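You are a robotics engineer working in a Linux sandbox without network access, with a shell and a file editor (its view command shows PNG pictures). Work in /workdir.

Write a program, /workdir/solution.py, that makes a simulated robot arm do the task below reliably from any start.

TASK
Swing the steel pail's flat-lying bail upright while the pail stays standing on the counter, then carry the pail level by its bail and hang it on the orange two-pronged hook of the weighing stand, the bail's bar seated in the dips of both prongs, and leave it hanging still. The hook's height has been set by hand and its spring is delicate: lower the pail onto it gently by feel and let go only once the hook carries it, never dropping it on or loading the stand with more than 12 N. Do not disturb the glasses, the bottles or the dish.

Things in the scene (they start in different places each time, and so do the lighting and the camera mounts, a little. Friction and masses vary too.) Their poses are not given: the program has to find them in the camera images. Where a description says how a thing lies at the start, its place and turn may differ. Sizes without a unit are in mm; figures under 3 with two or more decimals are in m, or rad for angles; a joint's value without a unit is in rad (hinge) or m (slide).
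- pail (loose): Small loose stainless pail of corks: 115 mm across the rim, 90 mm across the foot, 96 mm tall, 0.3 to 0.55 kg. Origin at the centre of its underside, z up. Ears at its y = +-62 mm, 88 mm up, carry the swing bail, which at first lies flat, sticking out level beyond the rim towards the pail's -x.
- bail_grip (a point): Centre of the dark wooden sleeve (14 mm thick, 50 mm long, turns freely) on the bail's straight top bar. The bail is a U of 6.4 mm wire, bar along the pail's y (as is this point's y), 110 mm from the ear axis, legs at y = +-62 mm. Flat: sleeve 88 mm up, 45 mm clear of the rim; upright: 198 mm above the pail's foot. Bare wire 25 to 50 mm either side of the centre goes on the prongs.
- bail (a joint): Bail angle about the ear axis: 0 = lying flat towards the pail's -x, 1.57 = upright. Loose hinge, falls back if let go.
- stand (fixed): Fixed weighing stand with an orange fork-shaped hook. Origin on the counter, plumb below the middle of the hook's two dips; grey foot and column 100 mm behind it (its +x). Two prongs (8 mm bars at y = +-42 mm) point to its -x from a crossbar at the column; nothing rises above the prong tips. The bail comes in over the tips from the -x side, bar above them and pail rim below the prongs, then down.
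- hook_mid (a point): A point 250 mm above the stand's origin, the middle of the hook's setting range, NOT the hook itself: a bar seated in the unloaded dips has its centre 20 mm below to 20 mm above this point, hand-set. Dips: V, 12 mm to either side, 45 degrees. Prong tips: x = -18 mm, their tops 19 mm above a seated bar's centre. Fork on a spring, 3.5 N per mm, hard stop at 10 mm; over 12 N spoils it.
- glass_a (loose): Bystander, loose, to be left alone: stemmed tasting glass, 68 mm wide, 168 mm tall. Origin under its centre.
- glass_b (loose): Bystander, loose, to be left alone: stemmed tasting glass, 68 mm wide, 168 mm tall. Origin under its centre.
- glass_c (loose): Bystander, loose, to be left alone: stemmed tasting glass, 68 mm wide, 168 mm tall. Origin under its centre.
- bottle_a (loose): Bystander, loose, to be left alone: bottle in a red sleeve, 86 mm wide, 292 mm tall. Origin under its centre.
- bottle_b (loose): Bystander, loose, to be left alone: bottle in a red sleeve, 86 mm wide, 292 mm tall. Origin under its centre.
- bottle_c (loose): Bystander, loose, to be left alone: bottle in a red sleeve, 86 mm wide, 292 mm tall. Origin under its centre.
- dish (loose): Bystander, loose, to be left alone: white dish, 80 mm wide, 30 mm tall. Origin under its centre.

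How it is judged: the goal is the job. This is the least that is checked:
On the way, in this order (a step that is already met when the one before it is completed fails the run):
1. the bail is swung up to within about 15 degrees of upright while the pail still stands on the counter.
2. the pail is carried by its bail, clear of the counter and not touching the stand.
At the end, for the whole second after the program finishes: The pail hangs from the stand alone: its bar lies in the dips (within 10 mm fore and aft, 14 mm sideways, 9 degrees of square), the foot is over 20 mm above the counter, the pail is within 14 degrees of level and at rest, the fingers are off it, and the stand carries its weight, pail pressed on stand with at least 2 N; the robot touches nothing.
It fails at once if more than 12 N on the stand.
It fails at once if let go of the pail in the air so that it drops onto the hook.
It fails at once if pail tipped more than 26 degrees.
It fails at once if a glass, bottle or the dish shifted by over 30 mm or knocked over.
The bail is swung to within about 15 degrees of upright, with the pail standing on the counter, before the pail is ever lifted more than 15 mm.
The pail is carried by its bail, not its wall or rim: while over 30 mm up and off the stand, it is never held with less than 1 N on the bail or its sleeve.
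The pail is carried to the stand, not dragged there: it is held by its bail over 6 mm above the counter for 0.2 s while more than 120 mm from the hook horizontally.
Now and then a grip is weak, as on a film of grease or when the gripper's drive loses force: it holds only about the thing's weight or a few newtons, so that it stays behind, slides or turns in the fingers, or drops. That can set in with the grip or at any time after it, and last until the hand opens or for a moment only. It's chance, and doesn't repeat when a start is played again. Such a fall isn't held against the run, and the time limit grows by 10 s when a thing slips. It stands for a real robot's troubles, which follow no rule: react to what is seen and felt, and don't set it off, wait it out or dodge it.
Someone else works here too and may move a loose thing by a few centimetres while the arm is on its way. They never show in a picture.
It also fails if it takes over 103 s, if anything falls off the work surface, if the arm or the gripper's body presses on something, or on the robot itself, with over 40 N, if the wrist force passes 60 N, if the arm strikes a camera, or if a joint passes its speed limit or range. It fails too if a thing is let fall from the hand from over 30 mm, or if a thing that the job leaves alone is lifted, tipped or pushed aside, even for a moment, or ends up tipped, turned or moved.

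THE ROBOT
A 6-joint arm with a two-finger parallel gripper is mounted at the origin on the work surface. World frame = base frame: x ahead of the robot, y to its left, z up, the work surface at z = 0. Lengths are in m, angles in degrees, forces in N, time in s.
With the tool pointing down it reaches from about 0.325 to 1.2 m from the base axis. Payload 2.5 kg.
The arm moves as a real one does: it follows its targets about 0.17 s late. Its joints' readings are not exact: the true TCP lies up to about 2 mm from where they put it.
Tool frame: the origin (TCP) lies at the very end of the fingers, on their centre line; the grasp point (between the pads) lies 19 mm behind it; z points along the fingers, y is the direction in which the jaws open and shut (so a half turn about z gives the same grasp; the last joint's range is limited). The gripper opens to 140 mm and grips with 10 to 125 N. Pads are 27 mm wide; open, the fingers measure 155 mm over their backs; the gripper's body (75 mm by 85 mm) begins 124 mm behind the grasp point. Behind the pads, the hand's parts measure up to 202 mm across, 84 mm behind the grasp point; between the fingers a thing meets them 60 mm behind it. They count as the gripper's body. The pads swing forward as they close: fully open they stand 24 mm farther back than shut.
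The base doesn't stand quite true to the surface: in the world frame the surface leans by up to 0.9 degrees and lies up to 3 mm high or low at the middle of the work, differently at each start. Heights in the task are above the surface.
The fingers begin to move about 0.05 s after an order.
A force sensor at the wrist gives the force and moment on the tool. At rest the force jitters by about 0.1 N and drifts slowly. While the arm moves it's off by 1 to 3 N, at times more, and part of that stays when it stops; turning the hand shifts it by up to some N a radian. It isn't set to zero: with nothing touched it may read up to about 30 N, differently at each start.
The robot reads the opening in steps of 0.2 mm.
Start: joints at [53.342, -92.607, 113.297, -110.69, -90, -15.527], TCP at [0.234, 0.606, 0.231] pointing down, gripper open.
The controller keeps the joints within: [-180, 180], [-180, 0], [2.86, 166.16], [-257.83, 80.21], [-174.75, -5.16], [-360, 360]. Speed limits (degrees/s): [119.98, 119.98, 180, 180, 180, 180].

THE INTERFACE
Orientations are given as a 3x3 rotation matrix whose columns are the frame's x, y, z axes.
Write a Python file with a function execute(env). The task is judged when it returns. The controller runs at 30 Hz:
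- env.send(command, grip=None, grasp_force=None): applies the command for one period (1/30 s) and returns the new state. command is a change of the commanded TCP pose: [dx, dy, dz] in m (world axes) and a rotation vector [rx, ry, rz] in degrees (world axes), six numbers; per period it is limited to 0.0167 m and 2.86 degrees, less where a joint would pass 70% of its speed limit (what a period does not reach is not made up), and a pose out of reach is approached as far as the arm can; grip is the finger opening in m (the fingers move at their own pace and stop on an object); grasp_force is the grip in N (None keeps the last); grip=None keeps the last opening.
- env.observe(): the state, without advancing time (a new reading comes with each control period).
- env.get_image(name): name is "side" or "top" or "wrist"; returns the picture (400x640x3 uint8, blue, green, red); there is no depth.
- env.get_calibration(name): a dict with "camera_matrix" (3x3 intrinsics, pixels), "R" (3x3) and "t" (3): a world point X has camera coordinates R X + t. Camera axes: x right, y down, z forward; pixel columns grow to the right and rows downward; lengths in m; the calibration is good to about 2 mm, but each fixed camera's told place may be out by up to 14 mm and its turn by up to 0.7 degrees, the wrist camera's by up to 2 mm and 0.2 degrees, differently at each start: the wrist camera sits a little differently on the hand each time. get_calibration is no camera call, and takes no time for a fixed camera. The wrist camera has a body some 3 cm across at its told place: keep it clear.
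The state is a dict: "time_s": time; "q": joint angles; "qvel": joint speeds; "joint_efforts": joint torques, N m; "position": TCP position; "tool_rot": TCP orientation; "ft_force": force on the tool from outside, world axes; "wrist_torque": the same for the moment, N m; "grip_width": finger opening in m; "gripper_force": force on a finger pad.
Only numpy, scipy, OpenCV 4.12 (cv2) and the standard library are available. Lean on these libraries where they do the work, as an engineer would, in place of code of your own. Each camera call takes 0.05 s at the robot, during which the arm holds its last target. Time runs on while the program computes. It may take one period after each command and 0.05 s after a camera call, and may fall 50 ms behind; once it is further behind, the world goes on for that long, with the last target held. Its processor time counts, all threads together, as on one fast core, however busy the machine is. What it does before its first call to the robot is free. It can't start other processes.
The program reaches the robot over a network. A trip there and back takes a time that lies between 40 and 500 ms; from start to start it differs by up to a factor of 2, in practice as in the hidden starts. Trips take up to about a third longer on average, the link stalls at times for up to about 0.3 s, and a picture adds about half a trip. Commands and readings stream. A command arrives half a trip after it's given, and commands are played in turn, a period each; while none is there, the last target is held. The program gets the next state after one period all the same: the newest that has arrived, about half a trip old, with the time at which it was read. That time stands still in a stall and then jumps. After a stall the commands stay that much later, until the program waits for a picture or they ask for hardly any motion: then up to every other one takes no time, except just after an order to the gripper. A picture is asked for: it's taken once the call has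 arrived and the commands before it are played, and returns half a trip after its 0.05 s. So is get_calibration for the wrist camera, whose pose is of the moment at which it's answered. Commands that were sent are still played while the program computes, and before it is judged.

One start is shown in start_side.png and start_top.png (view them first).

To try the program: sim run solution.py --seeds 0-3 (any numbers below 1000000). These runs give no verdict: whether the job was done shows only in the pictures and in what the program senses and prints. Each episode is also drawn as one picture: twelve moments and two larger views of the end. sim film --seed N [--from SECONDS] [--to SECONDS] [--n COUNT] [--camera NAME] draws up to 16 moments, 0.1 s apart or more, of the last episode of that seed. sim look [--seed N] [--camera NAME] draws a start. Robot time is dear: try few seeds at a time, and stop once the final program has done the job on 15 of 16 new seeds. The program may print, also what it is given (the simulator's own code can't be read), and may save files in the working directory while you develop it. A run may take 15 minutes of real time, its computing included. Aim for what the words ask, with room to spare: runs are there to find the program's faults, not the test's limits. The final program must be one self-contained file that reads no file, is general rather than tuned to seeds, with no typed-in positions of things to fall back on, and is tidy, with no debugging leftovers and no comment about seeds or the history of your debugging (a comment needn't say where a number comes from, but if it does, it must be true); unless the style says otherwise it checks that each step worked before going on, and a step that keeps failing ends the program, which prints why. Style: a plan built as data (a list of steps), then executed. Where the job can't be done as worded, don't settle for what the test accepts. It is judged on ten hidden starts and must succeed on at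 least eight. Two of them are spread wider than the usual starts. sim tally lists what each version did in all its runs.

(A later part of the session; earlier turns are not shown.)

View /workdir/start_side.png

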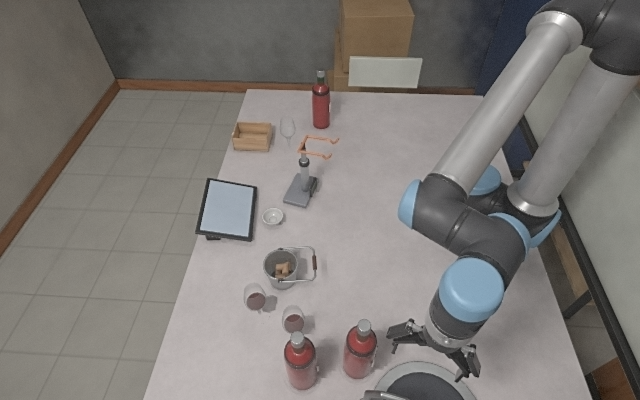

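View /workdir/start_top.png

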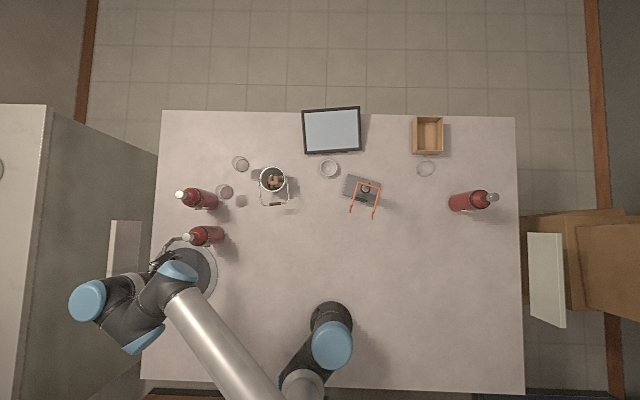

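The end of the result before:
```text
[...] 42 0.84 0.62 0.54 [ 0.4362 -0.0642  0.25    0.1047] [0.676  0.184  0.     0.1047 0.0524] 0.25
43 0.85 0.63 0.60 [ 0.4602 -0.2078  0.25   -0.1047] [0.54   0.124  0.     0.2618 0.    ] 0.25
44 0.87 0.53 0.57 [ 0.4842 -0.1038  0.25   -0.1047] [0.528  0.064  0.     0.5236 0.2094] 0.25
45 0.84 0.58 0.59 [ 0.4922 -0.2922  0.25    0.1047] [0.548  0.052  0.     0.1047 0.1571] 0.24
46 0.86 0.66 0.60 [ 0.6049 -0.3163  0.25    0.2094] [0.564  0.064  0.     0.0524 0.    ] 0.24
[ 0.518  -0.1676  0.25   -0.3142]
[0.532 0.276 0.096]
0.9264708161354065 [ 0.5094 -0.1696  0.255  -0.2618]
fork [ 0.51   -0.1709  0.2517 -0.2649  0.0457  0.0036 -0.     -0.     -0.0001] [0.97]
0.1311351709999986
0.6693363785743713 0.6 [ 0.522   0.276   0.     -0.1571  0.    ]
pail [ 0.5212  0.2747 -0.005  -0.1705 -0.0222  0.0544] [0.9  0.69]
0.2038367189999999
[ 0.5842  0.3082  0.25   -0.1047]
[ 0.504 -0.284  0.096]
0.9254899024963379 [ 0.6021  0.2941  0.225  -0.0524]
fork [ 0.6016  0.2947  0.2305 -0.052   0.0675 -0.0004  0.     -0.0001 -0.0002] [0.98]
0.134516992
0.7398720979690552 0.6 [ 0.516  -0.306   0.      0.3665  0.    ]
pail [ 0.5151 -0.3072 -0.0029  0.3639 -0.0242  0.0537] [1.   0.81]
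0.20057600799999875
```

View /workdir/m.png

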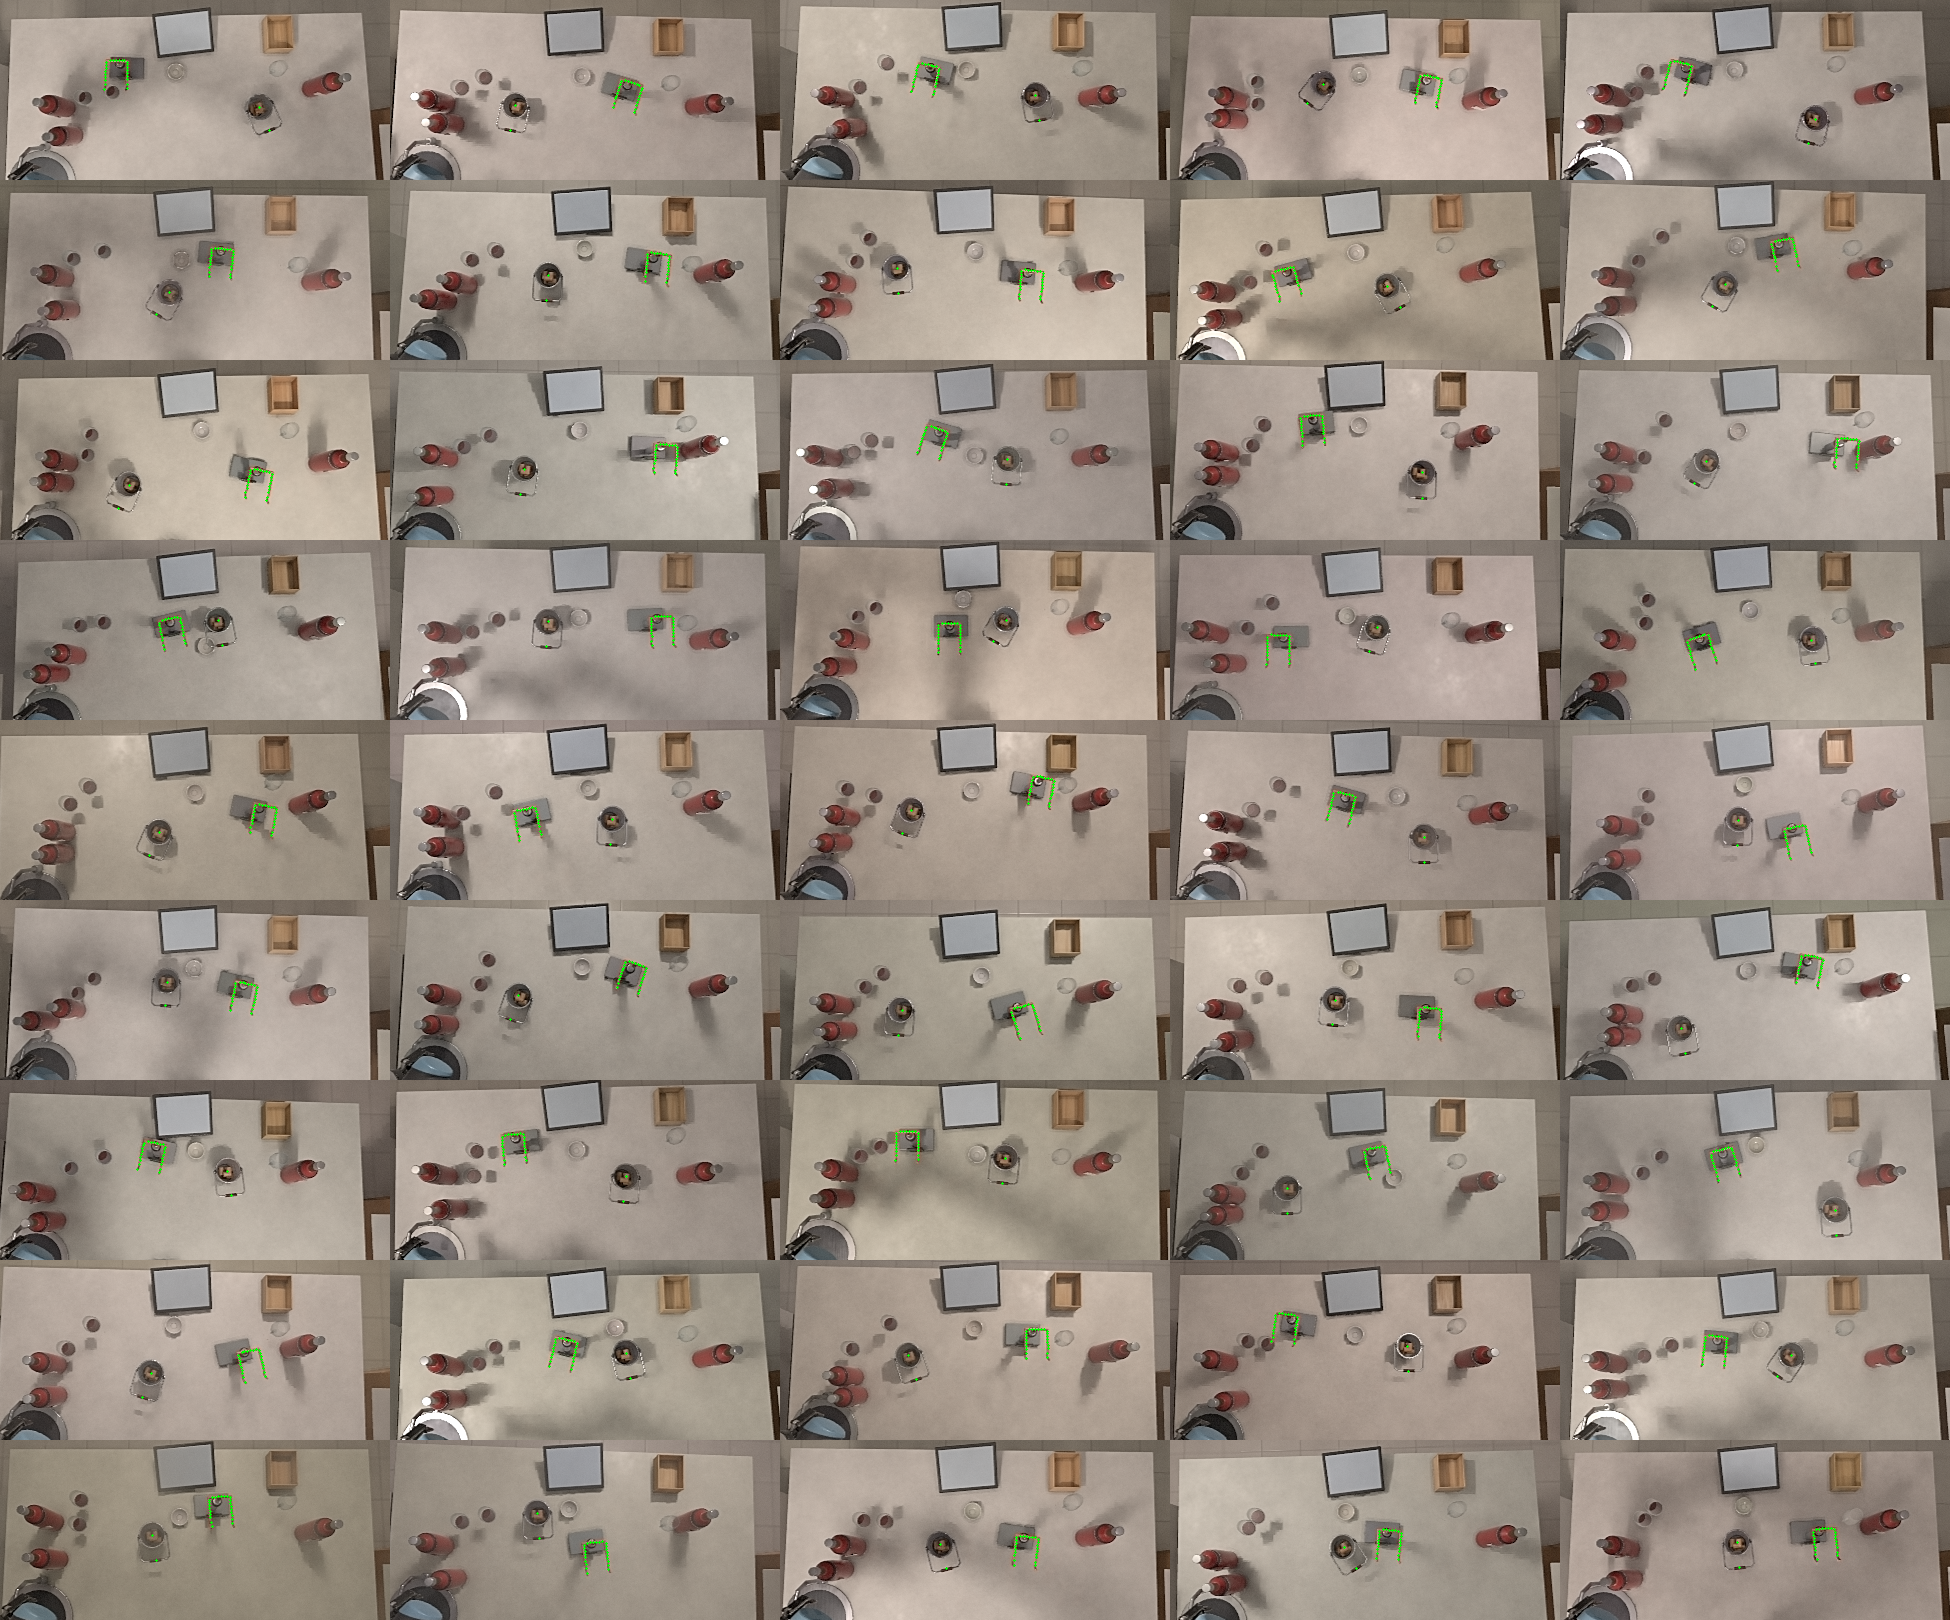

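```bash
cd /workdir; cat > arm.py <<'E'

# ---------------------------------------------------------------- the arm

def hand_rotation(yaw):
    """Fingers down, jaws opening along `yaw`, the camera to the left of that direction."""
    return turn(yaw) @ np.array([[0, 1, 0], [1, 0, 0], [0, 0, -1.0]])


class Arm:
    """Streams commands, keeping the commanded pose and the recent readings."""

    def __init__(self, env):
        self.env = env
        self.state = env.observe()
        self.recent = deque([self.state], maxlen=2 * RATE)
        self.position = np.array(self.state["position"], float)
        self.rotation = np.array(self.state["tool_rot"], float)
        self.yaw = np.arctan2(self.rotation[1, 1], self.rotation[0, 1])

    def command(self, position, yaw, **gripper):
        rotation = hand_rotation(yaw)
        spin = Rotation.from_matrix(rotation @ self.rotation.T).as_rotvec(degrees=True)
        self.state = self.env.send([*(position - self.position), *spin], **gripper)
        self.recent.append(self.state)
        self.position, self.rotation, self.yaw = np.array(position, float), rotation, yaw

    def hold(self, seconds):
        for _ in range(max(1, round(seconds * RATE))):
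            self.command(self.position, self.yaw)

    def last(self, key, seconds):
        return np.array([s[key] for s in list(self.recent)[-max(1, round(seconds * RATE)):]])

    def force(self, seconds):
        return self.last("ft_force", seconds).mean(axis=0)

    def resting_force(self, seconds):
        self.hold(seconds)
        return self.force(seconds)

    def settle(self, tolerance=0.0004):
        """Wait for the arm to arrive. If it stops short, take its pose as the commanded one."""
        for _ in range(2 * RATE):
            if (np.linalg.norm(self.state["position"] - self.position) < tolerance
                    and np.abs(self.state["tool_rot"] - self.rotation).max() < 10 * tolerance):
                return True
            self.hold(0)
        self.position = np.array(self.state["position"], float)
        self.rotation = np.array(self.state["tool_rot"], float)
        self.yaw += wrap(np.arctan2(self.rotation[1, 1], self.rotation[0, 1]) - self.yaw)
        return False

    def follow(self, path, seconds, watch=None):
        """Run along path(u) -> (position, yaw) from u = 0 to 1 with minimum jerk."""
        for t in np.linspace(0, 1, round(seconds * RATE) + 1)[1:]:
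            self.command(*path(t ** 3 * (10 - 15 * t + 6 * t * t)))
            if watch:
                watch()

    def glide(self, target, yaw=None, speed=0.22, least=0.6, watch=None):
        """Send a straight move at the mean speed given, without waiting for the arm."""
        start, start_yaw = self.position, self.yaw
        spin = 0.0 if yaw is None else yaw - start_yaw
        seconds = max(least, np.linalg.norm(target - start) / speed, abs(spin) / TURN_SPEED)
        self.follow(lambda u: (start + u * (target - start), start_yaw + u * spin), seconds, watch)

    def move(self, target, yaw=None, **how):
        yaw = self.yaw if yaw is None else yaw
        for _ in range(2):
            self.glide(target, yaw, **how)
            if self.settle():
                return
        raise StepFailed(f"the arm did not reach {np.round(target, 3)}")

    def order_grip(self, width, force=None):
        self.command(self.position, self.yaw, grip=width, grasp_force=force)

    def grip(self, width, force=None):
        """Move the fingers, wait until they have arrived or stopped on something; gives the opening."""
        before = self.state["grip_width"]
        self.order_grip(width, force)
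        for _ in range(2 * RATE):
            self.hold(0)
            now = self.state["grip_width"]
            still = np.ptp(self.last("grip_width", 0.3)) < 0.0003 and np.ptp(self.last("time_s", 0.3)) > 0.2
            if abs(now - width) < 0.001 or (still and abs(now - before) > 0.001):
                break
        return self.state["grip_width"]

E
cat > rec.py <<'E'

import pickle as _pk
class Rec:
    def __init__(s,env): s.e=env;s.L=[];s.D=[];s.p=np.array(env.observe()['position'])
    def observe(s): return s.e.observe()
    def send(s,c,**k):
        r=s.e.send(c,**k);s.p=s.p+np.array(c[:3]);s.L.append(dict(r,cmd=s.p));return r
    def get_image(s,n):
        im=s.e.get_image(n);s.D.append([n,im,None,s.e.observe()]);return im
    def get_calibration(s,n):
        c=s.e.get_calibration(n);s.D[-1][2]=c;return c
_ex=execute
def execute(env):
    r=Rec(env)
    np.set_printoptions(precision=4,suppress=True,linewidth=160)
    try: _ex(r)
    finally:
        f='d/r%d.pkl'%(r.D[0][1].sum()%100000);_pk.dump((r.D,r.L),open(f,'wb'));print(f)
E
cat > x1.py <<'E'
RATE=30;TURN_SPEED=.75
def execute(env):
    arm=Arm(env);look=lambda n:View(env.get_image(n),env.get_calibration(n))
    v=look('top');look('side')
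    s,h=search_fork(v,WORK_CENTRE,WORK_HALF,[.25],np.radians(np.arange(-180,180,6)),.004)
    s2,r=search_pail(v,WORK_CENTRE,WORK_HALF,.004); s3,p=search_bail([v],r)
    arm.order_grip(.05);arm.move(np.r_[arm.position[:2],.34])
    V=[]
    for x,y,f in((.04,.12,1),(-.07,-.12,0),(.13,-.06,0),(.04,-.13,0)):
        arm.move(np.r_[place(h,[x,y,0])[:2],.34],h[3]-f*np.pi,least=1);V.append(look('wrist'))
    s,h=search_fork(V[0],place(h,[.04,0,0])[:2],.14,np.arange(.225,.28,.01),h[3]+np.radians(np.arange(-9,10,3)),.002);print(s,h)
    h,sh,q=fit_fork(V,h)
    arm.move(place(p,[-.03,-.1,.34]),p[3]);V=[look('wrist')];V[0].t=V[0].t-[*sh,0]
    s,r=search_pail(V[0],r[:2],.2,.002);s3,p=search_bail(V,r);p,q=fit_pail(V,p,[.02,.02,.004,.3,.2])
    arm.move(place(p,[-.11,-.03,.15]),p[3]);V.append(look('wrist'));V[1].t=V[1].t-[*sh,0]
    p,q=fit_pail(V,p,[.02,.02,.004,.3,.2])
    arm.move(sleeve_centre(p)+.03*UP,p[3]);look('wrist')
    arm.move(sleeve_centre(p)-.019*UP,p[3],speed=.05);look('wrist')
    print(arm.resting_force(.3),arm.grip(0,20),arm.resting_force(.3))
    arm.follow(lambda u:(sleeve_centre(p,p[4]+u*.7)-.019*UP,p[3]),1.5);arm.settle();print(arm.resting_force(.3),arm.grip(.02),arm.resting_force(.3))
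    arm.follow(lambda u:(sleeve_centre(p,(p[4]+.7)*(1-u)+u*np.pi/2)-.019*UP,p[3]),1.8);arm.settle();look('wrist');print(arm.resting_force(.3),arm.grip(0,60),arm.resting_force(.3));look('wrist')
    print('lift',arm.state['time_s'])
    arm.move(arm.position+.02*UP,least=1.2);print(arm.resting_force(.8));look('wrist')
    arm.move(arm.position+[-.12,0,0],least=1.5);arm.hold(4);look('wrist')
    arm.grip(.05);arm.hold(1);look('wrist');arm.move(arm.position+.15*UP);arm.move(arm.position+[0,-.1,0]);look('wrist');look('side')
E
cat vis.py arm.py x1.py rec.py > dev.py; sim run dev.py --seeds 2-3
```

```text
seed 2: ran (47.33 s, 0.66 s of it while the program computed)
  peaks (forces smoothed over 0.04 s; joint_speed as a share of its limit): {'wrist_N': 3.32, 'joint_speed': 0.52}; upsets: ['pail was moved 19 mm at 20.1 s']
  printed:
    0.9320468306541443 [ 0.5094 -0.1676  0.255  -0.2618]
    fork [ 0.5098 -0.1693  0.2523 -0.265   0.0478  0.0164 -0.0001 -0.0016 -0.0003] [1.   0.99 1.   1.  ]
    pail [ 0.5237  0.2744  0.0019 -0.186  -0.0078  0.0534] [0.98 0.58]
    pail [ 0.5262  0.2724  0.0087 -0.1769  0.1966  0.058 ] [0.82 0.31 0.6  0.42]
    [ -0.2844  -2.7163 -10.6795] 0.000916 [ -0.2963  -2.7265 -10.6546]
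    [ -0.32    -2.7887 -10.9586] 0.019694 [ -0.3514  -2.7574 -10.9084]
    [ -0.4298  -2.6995 -10.895 ] 0.0 [ -0.3009  -2.7116 -10.8409]
    lift 31.5667
    [ -0.3231  -2.7025 -10.8739]
    d/r13781.pkl
seed 3: ran (46.2 s, 0.62 s of it while the program computed)
  peaks (forces smoothed over 0.04 s; joint_speed as a share of its limit): {'wrist_N': 4.08, 'joint_speed': 0.49}; upsets: ['pail was moved 25 mm at 17.8 s']
  printed:
    0.938644289970398 [ 0.5549  0.2123  0.235  -0.2094]
    fork [ 0.5539  0.2119  0.2351 -0.2004  0.0552  0.0068  0.0008 -0.0001 -0.0002] [1.   0.99 1.   0.99]
    pail [ 0.5594 -0.2601  0.      0.2147 -0.0608  0.0515] [0.98 0.98]
    pail [ 0.5599 -0.2596 -0.0079  0.2192  0.0383  0.0524] [0.98 0.98 0.3  0.19]
    [ 3.382  -0.0853  0.2354] 0.012366 [3.742  0.4914 1.1925]
    [ 2.8433 -0.4669  0.1677] 0.019465 [ 3.217   0.0307 -0.0524]
    [ 3.0044 -0.115   0.2253] 0.010534 [ 2.9598 -0.1057  1.9557]
    lift 28.7417
    [ 3.4458  0.0567 -3.8574]
    d/r43175.pkl
seed 2 drawn, picture: /workdir/pics/film_5_2.png
seed 3 drawn, picture: /workdir/pics/film_5_3.png
2 run
```

```bash
cd /workdir; cat > sh.py <<'E'
import cv2,numpy as np,pickle,sys
I=[]
for f in sys.argv[1:]:
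    D,L=pickle.load(open(f'd/r{f}.pkl','rb'))
    I+=[cv2.putText(d[1].copy(),'%d: %.1f'%(i,d[3]['time_s']),(5,25),0,.8,(0,255,255),2) for i,d in enumerate(D) if d[0]=='wrist']
while len(I)%3:I.append(I[0]*0)
cv2.imwrite('m.png',np.vstack([np.hstack(I[k:k+3]) for k in range(0,len(I),3)]))
E
cat > lg.py <<'E'
import numpy as np,pickle,sys
np.set_printoptions(precision=2,suppress=True,linewidth=200,floatmode='fixed')
D,L=pickle.load(open(f'd/r{sys.argv[1]}.pkl','rb'));a,b,n=map(float,sys.argv[2:5])
for s in [s for s in L if a<=s['time_s']<=b][::int(n)]: print('%.2f'%s['time_s'],s['position']*1000,'%.2f'%(s['cmd'][2]*1e3),s['ft_force'],s['wrist_torque'],'%.1f %.1f'%(s['grip_width']*1e3,s['gripper_force']))
E
python3 sh.py 43175; python3 lg.py 43175 20 42 4
```

View /workdir/m.png

View /workdir/pics/film_5_3.png

```text
20.12 [ 452.65 -283.49  114.31] 114.25 [3.38 0.07 0.22] [-0.00 -0.05 -0.02] 49.9 0.0
20.25 [ 452.62 -283.43  114.24] 112.37 [3.41 0.11 0.24] [ 0.01 -0.05 -0.02] 49.9 0.0
20.38 [ 452.67 -283.48  113.88] 105.60 [ 3.30 -0.10  0.23] [ 0.00 -0.07 -0.02] 49.9 0.0
20.52 [ 452.72 -283.56  110.99] 94.49 [ 3.21 -0.26  1.01] [ 0.00 -0.07 -0.03] 49.9 0.0
20.65 [ 452.71 -283.58  103.63] 82.01 [ 3.37 -0.14  0.30] [ 0.01 -0.06 -0.03] 49.9 0.0
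20.78 [ 452.74 -283.59   92.90] 71.77 [ 2.90 -0.41  0.23] [-0.00 -0.06 -0.03] 49.9 0.0
20.92 [ 452.69 -283.49   81.53] 66.31 [3.56 0.17 0.87] [-0.00 -0.06 -0.02] 49.9 0.0
21.05 [ 452.61 -283.44   72.42] 65.27 [ 2.88  0.24 -0.58] [-0.00 -0.05 -0.03] 49.9 0.0
21.18 [ 452.54 -283.37   67.28] 65.27 [ 3.81  0.26 -0.13] [-0.01 -0.06 -0.03] 49.9 0.0
21.32 [ 452.60 -283.42   65.67] 65.27 [3.37 0.08 0.01] [-0.01 -0.06 -0.02] 49.9 0.0
21.73 [ 452.63 -283.47   65.25] 65.27 [ 3.45 -0.08  0.25] [-0.00 -0.06 -0.03] 49.9 0.0
21.87 [ 452.64 -283.49   65.29] 65.27 [ 3.34 -0.16  0.17] [-0.00 -0.07 -0.03] 49.9 0.0
22.00 [ 452.65 -283.46   65.29] 65.27 [ 3.43 -0.07  0.20] [ 0.00 -0.05 -0.03] 49.9 0.0
22.13 [ 452.62 -283.45   65.24] 65.27 [-5.78 -3.83  1.42] [-1.11  2.87  0.02] 29.8 3.9
22.27 [ 452.68 -283.48   65.30] 65.27 [3.59 0.58 1.30] [ 0.18 -0.15 -0.00] 12.4 21.1
22.40 [ 452.70 -283.46   65.31] 65.27 [3.63 0.47 1.15] [ 0.18 -0.16 -0.01] 12.4 21.1
22.53 [ 452.71 -283.49   65.32] 65.27 [3.81 0.42 1.08] [ 0.17 -0.17 -0.01] 12.4 21.1
22.67 [ 452.70 -283.49   65.34] 65.27 [3.76 0.52 1.29] [ 0.17 -0.17 -0.01] 12.4 21.1
22.80 [ 452.71 -283.47   65.33] 65.27 [3.81 0.43 1.23] [ 0.18 -0.17 -0.00] 12.4 21.1
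22.93 [ 452.67 -283.48   65.31] 65.74 [3.80 0.43 1.14] [ 0.17 -0.17 -0.01] 12.4 21.1
23.07 [ 452.69 -283.43   65.37] 68.52 [4.22 0.58 0.54] [ 0.15 -0.33 -0.02] 12.4 21.0
23.20 [ 452.64 -283.37   66.16] 74.62 [ 3.65  0.11 -0.37] [-0.01 -0.09 -0.01] 12.4 21.0
23.33 [ 452.75 -283.33   69.28] 83.88 [ 3.25 -0.76 -0.62] [-0.08  0.17 -0.02] 12.4 21.0
23.47 [ 453.47 -283.15   75.50] 95.24 [ 2.44  0.09 -0.98] [-0.07  0.19 -0.02] 12.4 21.0
23.60 [ 455.20 -282.82   84.66] 107.11 [ 2.95 -0.27 -0.56] [-0.06  0.21 -0.01] 12.4 21.0
23.73 [ 458.32 -282.20   95.71] 117.85 [ 2.76 -0.24 -0.06] [-0.05  0.21 -0.01] 12.4 21.0
23.88 [ 463.16 -281.17  107.88] 126.24 [2.82 1.01 0.13] [-0.05  0.20 -0.01] 12.4 21.0
24.00 [ 468.22 -280.09  117.60] 131.74 [ 2.90  0.08 -0.13] [-0.06  0.19 -0.02] 12.4 21.0
24.13 [ 473.36 -278.96  125.75] 134.44 [2.39 0.07 0.59] [-0.05  0.18 -0.01] 12.4 21.0
24.27 [ 477.32 -278.07  131.19] 135.09 [2.91 0.32 0.37] [-0.08  0.17 -0.02] 12.4 21.0
24.40 [ 479.52 -277.57  133.94] 135.10 [ 2.55 -0.19  0.45] [-0.10  0.17 -0.03] 12.4 21.0
24.53 [ 480.30 -277.39  134.87] 135.10 [ 2.87 -0.39  0.30] [-0.14  0.13 -0.02] 12.4 21.0
24.67 [ 480.41 -277.30  135.02] 135.10 [ 2.96 -0.53  0.13] [-0.16  0.13 -0.03] 12.4 21.0
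24.80 [ 480.47 -277.31  135.08] 135.10 [ 2.79 -0.50  0.10] [-0.15  0.13 -0.03] 12.4 21.0
24.93 [ 480.49 -277.28  135.11] 135.10 [ 2.82 -0.45  0.07] [-0.15  0.14 -0.03] 12.4 21.0
25.07 [ 480.49 -277.25  135.07] 135.10 [ 3.34  0.07 -0.05] [ 0.00 -0.01 -0.02] 19.9 0.1
25.20 [ 480.47 -277.25  135.07] 135.10 [ 3.17  0.01 -0.02] [-0.03 -0.01 -0.03] 19.9 0.1
25.32 [ 480.50 -277.25  135.08] 135.10 [3.14 0.10 0.02] [-0.02 -0.01 -0.03] 19.9 0.1
25.47 [ 480.51 -277.25  135.10] 135.34 [ 3.28  0.05 -0.01] [-0.02 -0.00 -0.03] 19.9 0.1
25.60 [ 480.54 -277.24  135.12] 136.82 [ 3.04 -0.09 -0.15] [-0.05  0.03 -0.03] 19.9 0.1
25.73 [ 480.90 -277.14  135.56] 140.12 [ 2.13 -0.30  0.22] [-0.12  0.26 -0.02] 19.9 0.5
25.87 [ 482.46 -276.81  137.28] 145.14 [ 2.35 -0.60  0.15] [-0.11  0.23 -0.02] 19.9 0.4
25.98 [ 485.28 -276.17  140.11] 151.24 [ 2.49 -0.57 -0.60] [-0.11  0.24 -0.03] 19.9 0.4
26.13 [ 491.37 -274.84  145.57] 157.48 [2.75 0.56 0.58] [-0.10  0.26 -0.03] 19.9 0.4
26.27 [ 499.17 -273.13  151.50] 162.92 [ 2.53 -0.31  0.88] [-0.12  0.27 -0.02] 19.9 0.4
26.40 [ 508.86 -271.05  157.53] 166.93 [ 3.20 -0.51  0.54] [-0.11  0.25 -0.01] 19.9 0.4
26.52 [ 519.11 -268.81  162.53] 169.39 [ 1.69 -0.57  0.69] [-0.11  0.24 -0.02] 19.9 0.4
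26.67 [ 530.94 -266.17  166.77] 170.58 [ 3.00 -0.21  1.05] [-0.06  0.13 -0.02] 19.9 0.3
26.80 [ 541.11 -263.88  169.17] 170.98 [3.75 0.18 0.54] [-0.02  0.07 -0.02] 19.9 0.2
26.93 [ 549.41 -262.01  170.43] 171.06 [3.42 0.28 0.03] [-0.01  0.02 -0.02] 19.9 0.2
27.07 [ 555.17 -260.68  170.91] 171.07 [ 3.34 -0.34  0.09] [-0.01  0.00 -0.02] 19.9 0.1
27.20 [ 558.35 -259.94  171.04] 171.07 [ 2.95 -0.13 -0.00] [-0.01 -0.01 -0.02] 19.9 0.1
27.33 [ 559.52 -259.68  171.05] 171.07 [ 3.11 -0.04  0.24] [-0.02 -0.00 -0.02] 19.9 0.1
27.73 [ 559.92 -259.60  171.08] 171.07 [ 3.01 -0.14  0.31] [-0.01  0.02 -0.03] 19.9 0.1
27.88 [ 559.93 -259.55  171.08] 171.07 [ 3.06 -0.17  0.15] [-0.01  0.03 -0.02] 19.9 0.1
28.00 [ 559.90 -259.55  171.05] 171.07 [ 3.07 -0.12  0.19] [-0.00  0.02 -0.01] 19.9 0.1
28.14 [ 559.94 -259.58  171.08] 171.07 [1.69 0.42 6.63] [0.25 0.55 0.06] 11.0 47.6
28.27 [ 560.02 -259.69  171.23] 171.07 [ 2.89 -0.16  2.00] [-0.02  0.06 -0.02] 10.5 58.3
28.41 [ 560.00 -259.66  171.22] 171.07 [ 2.88 -0.05  1.90] [-0.01  0.06 -0.02] 10.5 58.3
28.53 [ 560.02 -259.67  171.25] 171.07 [ 2.95 -0.13  1.94] [-0.01  0.06 -0.01] 10.5 58.3
28.68 [ 560.02 -259.66  171.23] 171.07 [ 2.99 -0.12  1.93] [-0.01  0.06 -0.02] 10.5 58.3
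29.08 [ 560.03 -259.67  171.25] 171.10 [ 2.99 -0.12  1.99] [-0.01  0.05 -0.02] 10.5 58.3
29.23 [ 560.02 -259.67  171.24] 171.78 [ 2.98 -0.09  1.83] [-0.01  0.05 -0.02] 10.5 58.3
29.35 [ 559.97 -259.59  171.35] 173.77 [ 3.62 -0.54 -0.89] [-0.15 -0.16 -0.03] 10.3 58.3
29.48 [ 559.73 -259.38  171.81] 177.04 [ 3.65  0.32 -3.19] [ 0.02 -0.18 -0.05] 10.3 58.3
29.62 [ 559.70 -259.35  173.95] 181.07 [ 3.44  0.29 -4.19] [-0.05 -0.13 -0.03] 10.3 58.3
29.75 [ 559.66 -259.35  177.03] 185.10 [ 3.67 -0.11 -4.25] [-0.14 -0.06 -0.04] 10.3 58.3
29.89 [ 559.68 -259.38  180.79] 188.37 [ 3.70 -0.56 -3.85] [-0.04  0.00 -0.02] 10.3 58.3
30.02 [ 559.69 -259.37  184.13] 190.36 [ 3.25  0.00 -3.44] [-0.13 -0.07 -0.02] 10.3 58.3
30.15 [ 559.72 -259.39  187.34] 191.04 [ 3.43  0.11 -3.69] [-0.05 -0.14 -0.03] 10.3 58.3
30.28 [ 559.75 -259.40  189.49] 191.07 [ 3.43 -0.13 -3.56] [-0.06 -0.19 -0.04] 10.3 58.3
30.42 [ 559.77 -259.39  190.43] 191.07 [ 3.69 -0.20 -3.85] [-0.08 -0.16 -0.03] 10.3 58.3
30.55 [ 559.71 -259.36  190.64] 191.07 [ 3.47 -0.15 -4.01] [-0.08 -0.07 -0.03] 10.3 58.3
30.68 [ 559.68 -259.39  190.70] 191.07 [ 3.26 -0.03 -3.92] [-0.12 -0.03 -0.01] 10.3 58.3
30.82 [ 559.68 -259.39  190.68] 191.07 [ 3.39 -0.00 -3.99] [-0.09 -0.06 -0.02] 10.3 58.3
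30.95 [ 559.71 -259.38  190.70] 191.07 [ 3.53  0.09 -3.91] [-0.08 -0.12 -0.03] 10.3 58.3
31.08 [ 559.73 -259.39  190.72] 191.07 [ 3.67  0.02 -3.89] [-0.07 -0.17 -0.03] 10.3 58.3
31.21 [ 559.72 -259.36  190.70] 191.07 [ 3.58  0.09 -3.93] [-0.08 -0.15 -0.03] 10.3 58.3
31.35 [ 559.72 -259.36  190.71] 191.07 [ 3.41 -0.04 -3.98] [-0.08 -0.11 -0.04] 10.3 58.3
31.47 [ 559.68 -259.37  190.68] 191.07 [ 3.35 -0.00 -3.93] [-0.10 -0.06 -0.02] 10.3 58.3
31.61 [ 559.69 -259.35  190.67] 191.07 [ 3.41  0.02 -3.91] [-0.09 -0.08 -0.03] 10.3 58.3
31.74 [ 559.69 -259.39  190.70] 191.07 [ 3.54  0.04 -3.85] [-0.08 -0.10 -0.03] 10.3 58.3
31.88 [ 559.71 -259.38  190.69] 191.07 [ 3.52  0.13 -3.87] [-0.07 -0.14 -0.02] 10.3 58.3
32.02 [ 559.70 -259.40  190.72] 191.07 [ 3.49  0.06 -3.90] [-0.08 -0.12 -0.04] 10.3 58.3
32.14 [ 559.70 -259.36  190.70] 191.07 [ 3.40 -0.01 -3.86] [-0.09 -0.11 -0.03] 10.3 58.3
32.28 [ 559.70 -259.35  190.69] 191.07 [ 3.40  0.07 -3.91] [-0.08 -0.09 -0.03] 10.3 58.3
32.42 [ 559.67 -259.38  190.67] 191.08 [ 3.41  0.00 -3.78] [-0.08 -0.08 -0.04] 10.3 58.3
32.55 [ 559.70 -259.37  190.70] 191.12 [ 3.38 -0.03 -4.02] [-0.08 -0.10 -0.04] 10.3 58.3
32.69 [ 559.73 -259.39  190.73] 191.18 [ 3.53 -0.01 -3.86] [-0.08 -0.12 -0.03] 10.3 58.3
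32.82 [ 559.73 -259.42  190.75] 191.25 [ 3.45  0.12 -3.87] [-0.07 -0.11 -0.03] 10.3 58.3
32.95 [ 559.77 -259.44  190.81] 191.32 [ 3.46 -0.06 -3.78] [-0.08 -0.10 -0.03] 10.3 58.3
33.08 [ 559.80 -259.48  190.87] 191.38 [ 3.44  0.05 -3.71] [-0.07 -0.10 -0.03] 10.3 58.3
33.22 [ 559.84 -259.51  190.96] 191.42 [ 3.29  0.01 -3.99] [-0.08 -0.10 -0.03] 10.3 58.3
33.34 [ 559.86 -259.55  190.99] 191.43 [ 3.43  0.07 -3.79] [-0.08 -0.12 -0.03] 10.3 58.3
33.48 [ 559.88 -259.55  191.02] 191.43 [ 3.51  0.11 -3.81] [-0.08 -0.11 -0.03] 10.3 58.3
33.62 [ 559.90 -259.60  191.08] 191.43 [ 3.40  0.08 -3.90] [-0.09 -0.11 -0.03] 10.3 58.3
33.75 [ 559.90 -259.56  191.04] 191.43 [ 3.44 -0.01 -3.81] [-0.08 -0.11 -0.03] 10.3 58.3
33.88 [ 559.92 -259.59  191.07] 191.43 [ 3.41  0.09 -3.92] [-0.08 -0.09 -0.03] 10.3 58.3
34.02 [ 559.91 -259.57  191.05] 191.43 [ 3.44  0.04 -3.89] [-0.08 -0.11 -0.03] 10.3 58.3
34.15 [ 559.89 -259.54  191.02] 191.43 [ 3.38  0.02 -3.89] [-0.07 -0.10 -0.03] 10.3 58.3
34.57 [ 559.91 -259.55  191.05] 191.43 [ 3.42  0.09 -3.86] [-0.06 -0.09 -0.03] 10.3 58.3
34.69 [ 559.90 -259.57  191.07] 191.43 [ 3.44 -0.03 -3.82] [-0.08 -0.11 -0.04] 10.3 58.3
34.83 [ 559.33 -259.61  191.08] 191.43 [ 3.61  0.19 -3.93] [-0.07 -0.16 -0.03] 10.3 58.3
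34.97 [ 556.15 -259.58  191.03] 191.43 [ 4.35  0.33 -3.42] [-0.08 -0.19 -0.03] 10.3 58.3
35.10 [ 548.55 -259.63  191.08] 191.43 [ 3.97  0.09 -3.28] [-0.08 -0.22 -0.04] 10.3 58.3
35.23 [ 536.10 -259.62  191.08] 191.43 [ 3.88 -0.10 -4.39] [-0.07 -0.18 -0.03] 10.3 58.3
35.36 [ 521.30 -259.69  191.17] 191.43 [ 4.89  0.11 -3.63] [-0.08 -0.18 -0.03] 10.3 58.3
35.48 [ 503.88 -259.71  191.20] 191.43 [ 3.92  0.08 -3.39] [-0.08 -0.13 -0.03] 10.3 58.3
35.63 [ 482.40 -259.72  191.23] 191.43 [ 3.25 -0.02 -3.55] [-0.08 -0.05 -0.03] 10.3 58.3
35.76 [ 466.42 -259.68  191.21] 191.43 [ 3.12 -0.35 -3.64] [-0.08 -0.00 -0.02] 10.3 58.3
35.90 [ 452.55 -259.67  191.20] 191.43 [ 2.86  0.43 -4.11] [-0.09  0.02 -0.02] 10.3 58.3
36.03 [ 444.57 -259.58  191.13] 191.43 [ 3.14  0.46 -3.65] [-0.07  0.00 -0.02] 10.3 58.3
36.17 [ 441.15 -259.59  191.11] 191.43 [ 3.01  0.10 -3.88] [-0.08 -0.03 -0.03] 10.3 58.3
36.30 [ 440.19 -259.57  191.10] 191.43 [ 3.45  0.21 -3.68] [-0.07 -0.08 -0.03] 10.3 58.3
36.43 [ 439.96 -259.54  191.04] 191.43 [ 3.28  0.12 -3.76] [-0.08 -0.12 -0.03] 10.3 58.3
36.57 [ 439.93 -259.55  191.07] 191.43 [ 3.33  0.14 -3.63] [-0.08 -0.10 -0.02] 10.3 58.3
36.69 [ 439.94 -259.53  191.06] 191.43 [ 3.32  0.11 -3.89] [-0.08 -0.11 -0.02] 10.3 58.3
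36.83 [ 439.94 -259.55  191.07] 191.43 [ 3.30  0.06 -3.63] [-0.08 -0.10 -0.02] 10.3 58.3
36.97 [ 439.93 -259.54  191.07] 191.43 [ 3.43  0.07 -3.72] [-0.08 -0.11 -0.02] 10.3 58.3
37.10 [ 439.95 -259.53  191.09] 191.43 [ 3.39  0.10 -3.74] [-0.08 -0.11 -0.03] 10.3 58.3
37.23 [ 439.96 -259.55  191.07] 191.43 [ 3.35  0.13 -3.82] [-0.08 -0.11 -0.03] 10.3 58.3
37.37 [ 439.94 -259.56  191.11] 191.43 [ 3.40  0.08 -3.67] [-0.08 -0.10 -0.03] 10.3 58.3
37.49 [ 439.93 -259.55  191.09] 191.43 [ 3.43  0.17 -3.74] [-0.08 -0.10 -0.03] 10.3 58.3
37.63 [ 439.94 -259.56  191.08] 191.43 [ 3.31  0.03 -3.77] [-0.08 -0.10 -0.03] 10.3 58.3
37.77 [ 439.94 -259.55  191.10] 191.43 [ 3.43  0.09 -3.79] [-0.07 -0.10 -0.03] 10.3 58.3
37.90 [ 439.95 -259.55  191.08] 191.43 [ 3.42  0.12 -3.67] [-0.07 -0.11 -0.03] 10.3 58.3
38.03 [ 439.95 -259.55  191.09] 191.43 [ 3.37  0.06 -3.76] [-0.08 -0.10 -0.03] 10.3 58.3
38.17 [ 439.95 -259.55  191.10] 191.43 [ 3.37  0.07 -3.89] [-0.08 -0.10 -0.04] 10.3 58.3
38.30 [ 439.93 -259.55  191.08] 191.43 [ 3.45  0.05 -3.67] [-0.08 -0.11 -0.02] 10.3 58.3
38.43 [ 439.94 -259.54  191.07] 191.43 [ 3.34  0.07 -3.78] [-0.08 -0.10 -0.04] 10.3 58.3
38.57 [ 439.94 -259.57  191.09] 191.43 [ 3.42  0.05 -3.78] [-0.08 -0.09 -0.03] 10.3 58.3
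38.70 [ 439.94 -259.55  191.09] 191.43 [ 3.42  0.09 -3.71] [-0.08 -0.10 -0.04] 10.3 58.3
38.83 [ 439.93 -259.54  191.06] 191.43 [ 3.36  0.10 -3.66] [-0.08 -0.11 -0.04] 10.3 58.3
38.96 [ 439.95 -259.54  191.12] 191.43 [ 3.33  0.20 -3.75] [-0.08 -0.11 -0.03] 10.3 58.3
39.10 [ 439.94 -259.54  191.07] 191.43 [ 3.38 -0.05 -3.62] [-0.09 -0.11 -0.03] 10.3 58.3
39.23 [ 439.94 -259.58  191.12] 191.43 [ 3.34  0.12 -3.74] [-0.08 -0.11 -0.03] 10.3 58.3
39.37 [ 439.94 -259.53  191.07] 191.43 [ 3.36  0.16 -3.61] [-0.07 -0.11 -0.04] 10.3 58.3
39.50 [ 439.94 -259.55  191.10] 191.43 [ 3.40  0.07 -3.73] [-0.08 -0.11 -0.02] 10.3 58.3
39.64 [ 439.95 -259.56  191.08] 191.43 [ 3.39  0.15 -3.66] [-0.07 -0.11 -0.03] 10.3 58.3
39.77 [ 439.95 -259.54  191.09] 191.43 [ 3.31  0.13 -3.66] [-0.08 -0.10 -0.02] 10.3 58.3
39.91 [ 439.94 -259.52  191.07] 191.43 [ 3.36  0.15 -3.72] [-0.07 -0.12 -0.03] 10.3 58.3
40.03 [ 439.93 -259.54  191.06] 191.43 [ 3.40  0.09 -3.52] [-0.08 -0.11 -0.02] 10.3 58.3
40.17 [ 439.92 -259.53  191.07] 191.43 [ 3.42  0.13 -3.69] [-0.07 -0.11 -0.02] 10.3 58.3
40.30 [ 439.95 -259.55  191.10] 191.43 [ 3.35  0.17 -3.65] [-0.09 -0.09 -0.02] 10.3 58.3
40.70 [ 439.92 -259.55  191.09] 191.43 [ 3.36  0.09 -3.64] [-0.08 -0.10 -0.03] 10.3 58.3
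40.84 [ 440.11 -259.74  191.37] 191.43 [3.41 0.18 0.51] [ 0.00 -0.06 -0.03] 43.1 0.0
40.96 [ 440.13 -259.78  191.44] 191.43 [3.27 0.14 0.28] [-0.00 -0.06 -0.04] 49.9 0.0
41.10 [ 440.15 -259.77  191.43] 191.43 [3.36 0.05 0.28] [ 0.00 -0.05 -0.03] 49.9 0.0
41.23 [ 440.13 -259.78  191.44] 191.43 [3.37 0.13 0.35] [ 0.00 -0.06 -0.03] 49.9 0.0
41.37 [ 440.13 -259.76  191.44] 191.43 [3.34 0.18 0.23] [-0.00 -0.06 -0.04] 49.9 0.0
41.50 [ 440.13 -259.76  191.43] 191.43 [3.32 0.18 0.23] [-0.00 -0.06 -0.03] 49.9 0.0
41.63 [ 440.14 -259.77  191.44] 191.43 [3.29 0.23 0.33] [-0.00 -0.06 -0.03] 49.9 0.0
41.77 [ 440.14 -259.76  191.44] 191.43 [3.37 0.09 0.32] [ 0.00 -0.07 -0.03] 49.9 0.0
41.90 [ 440.13 -259.77  191.42] 191.43 [3.34 0.03 0.30] [ 0.00 -0.06 -0.03] 49.9 0.0
```

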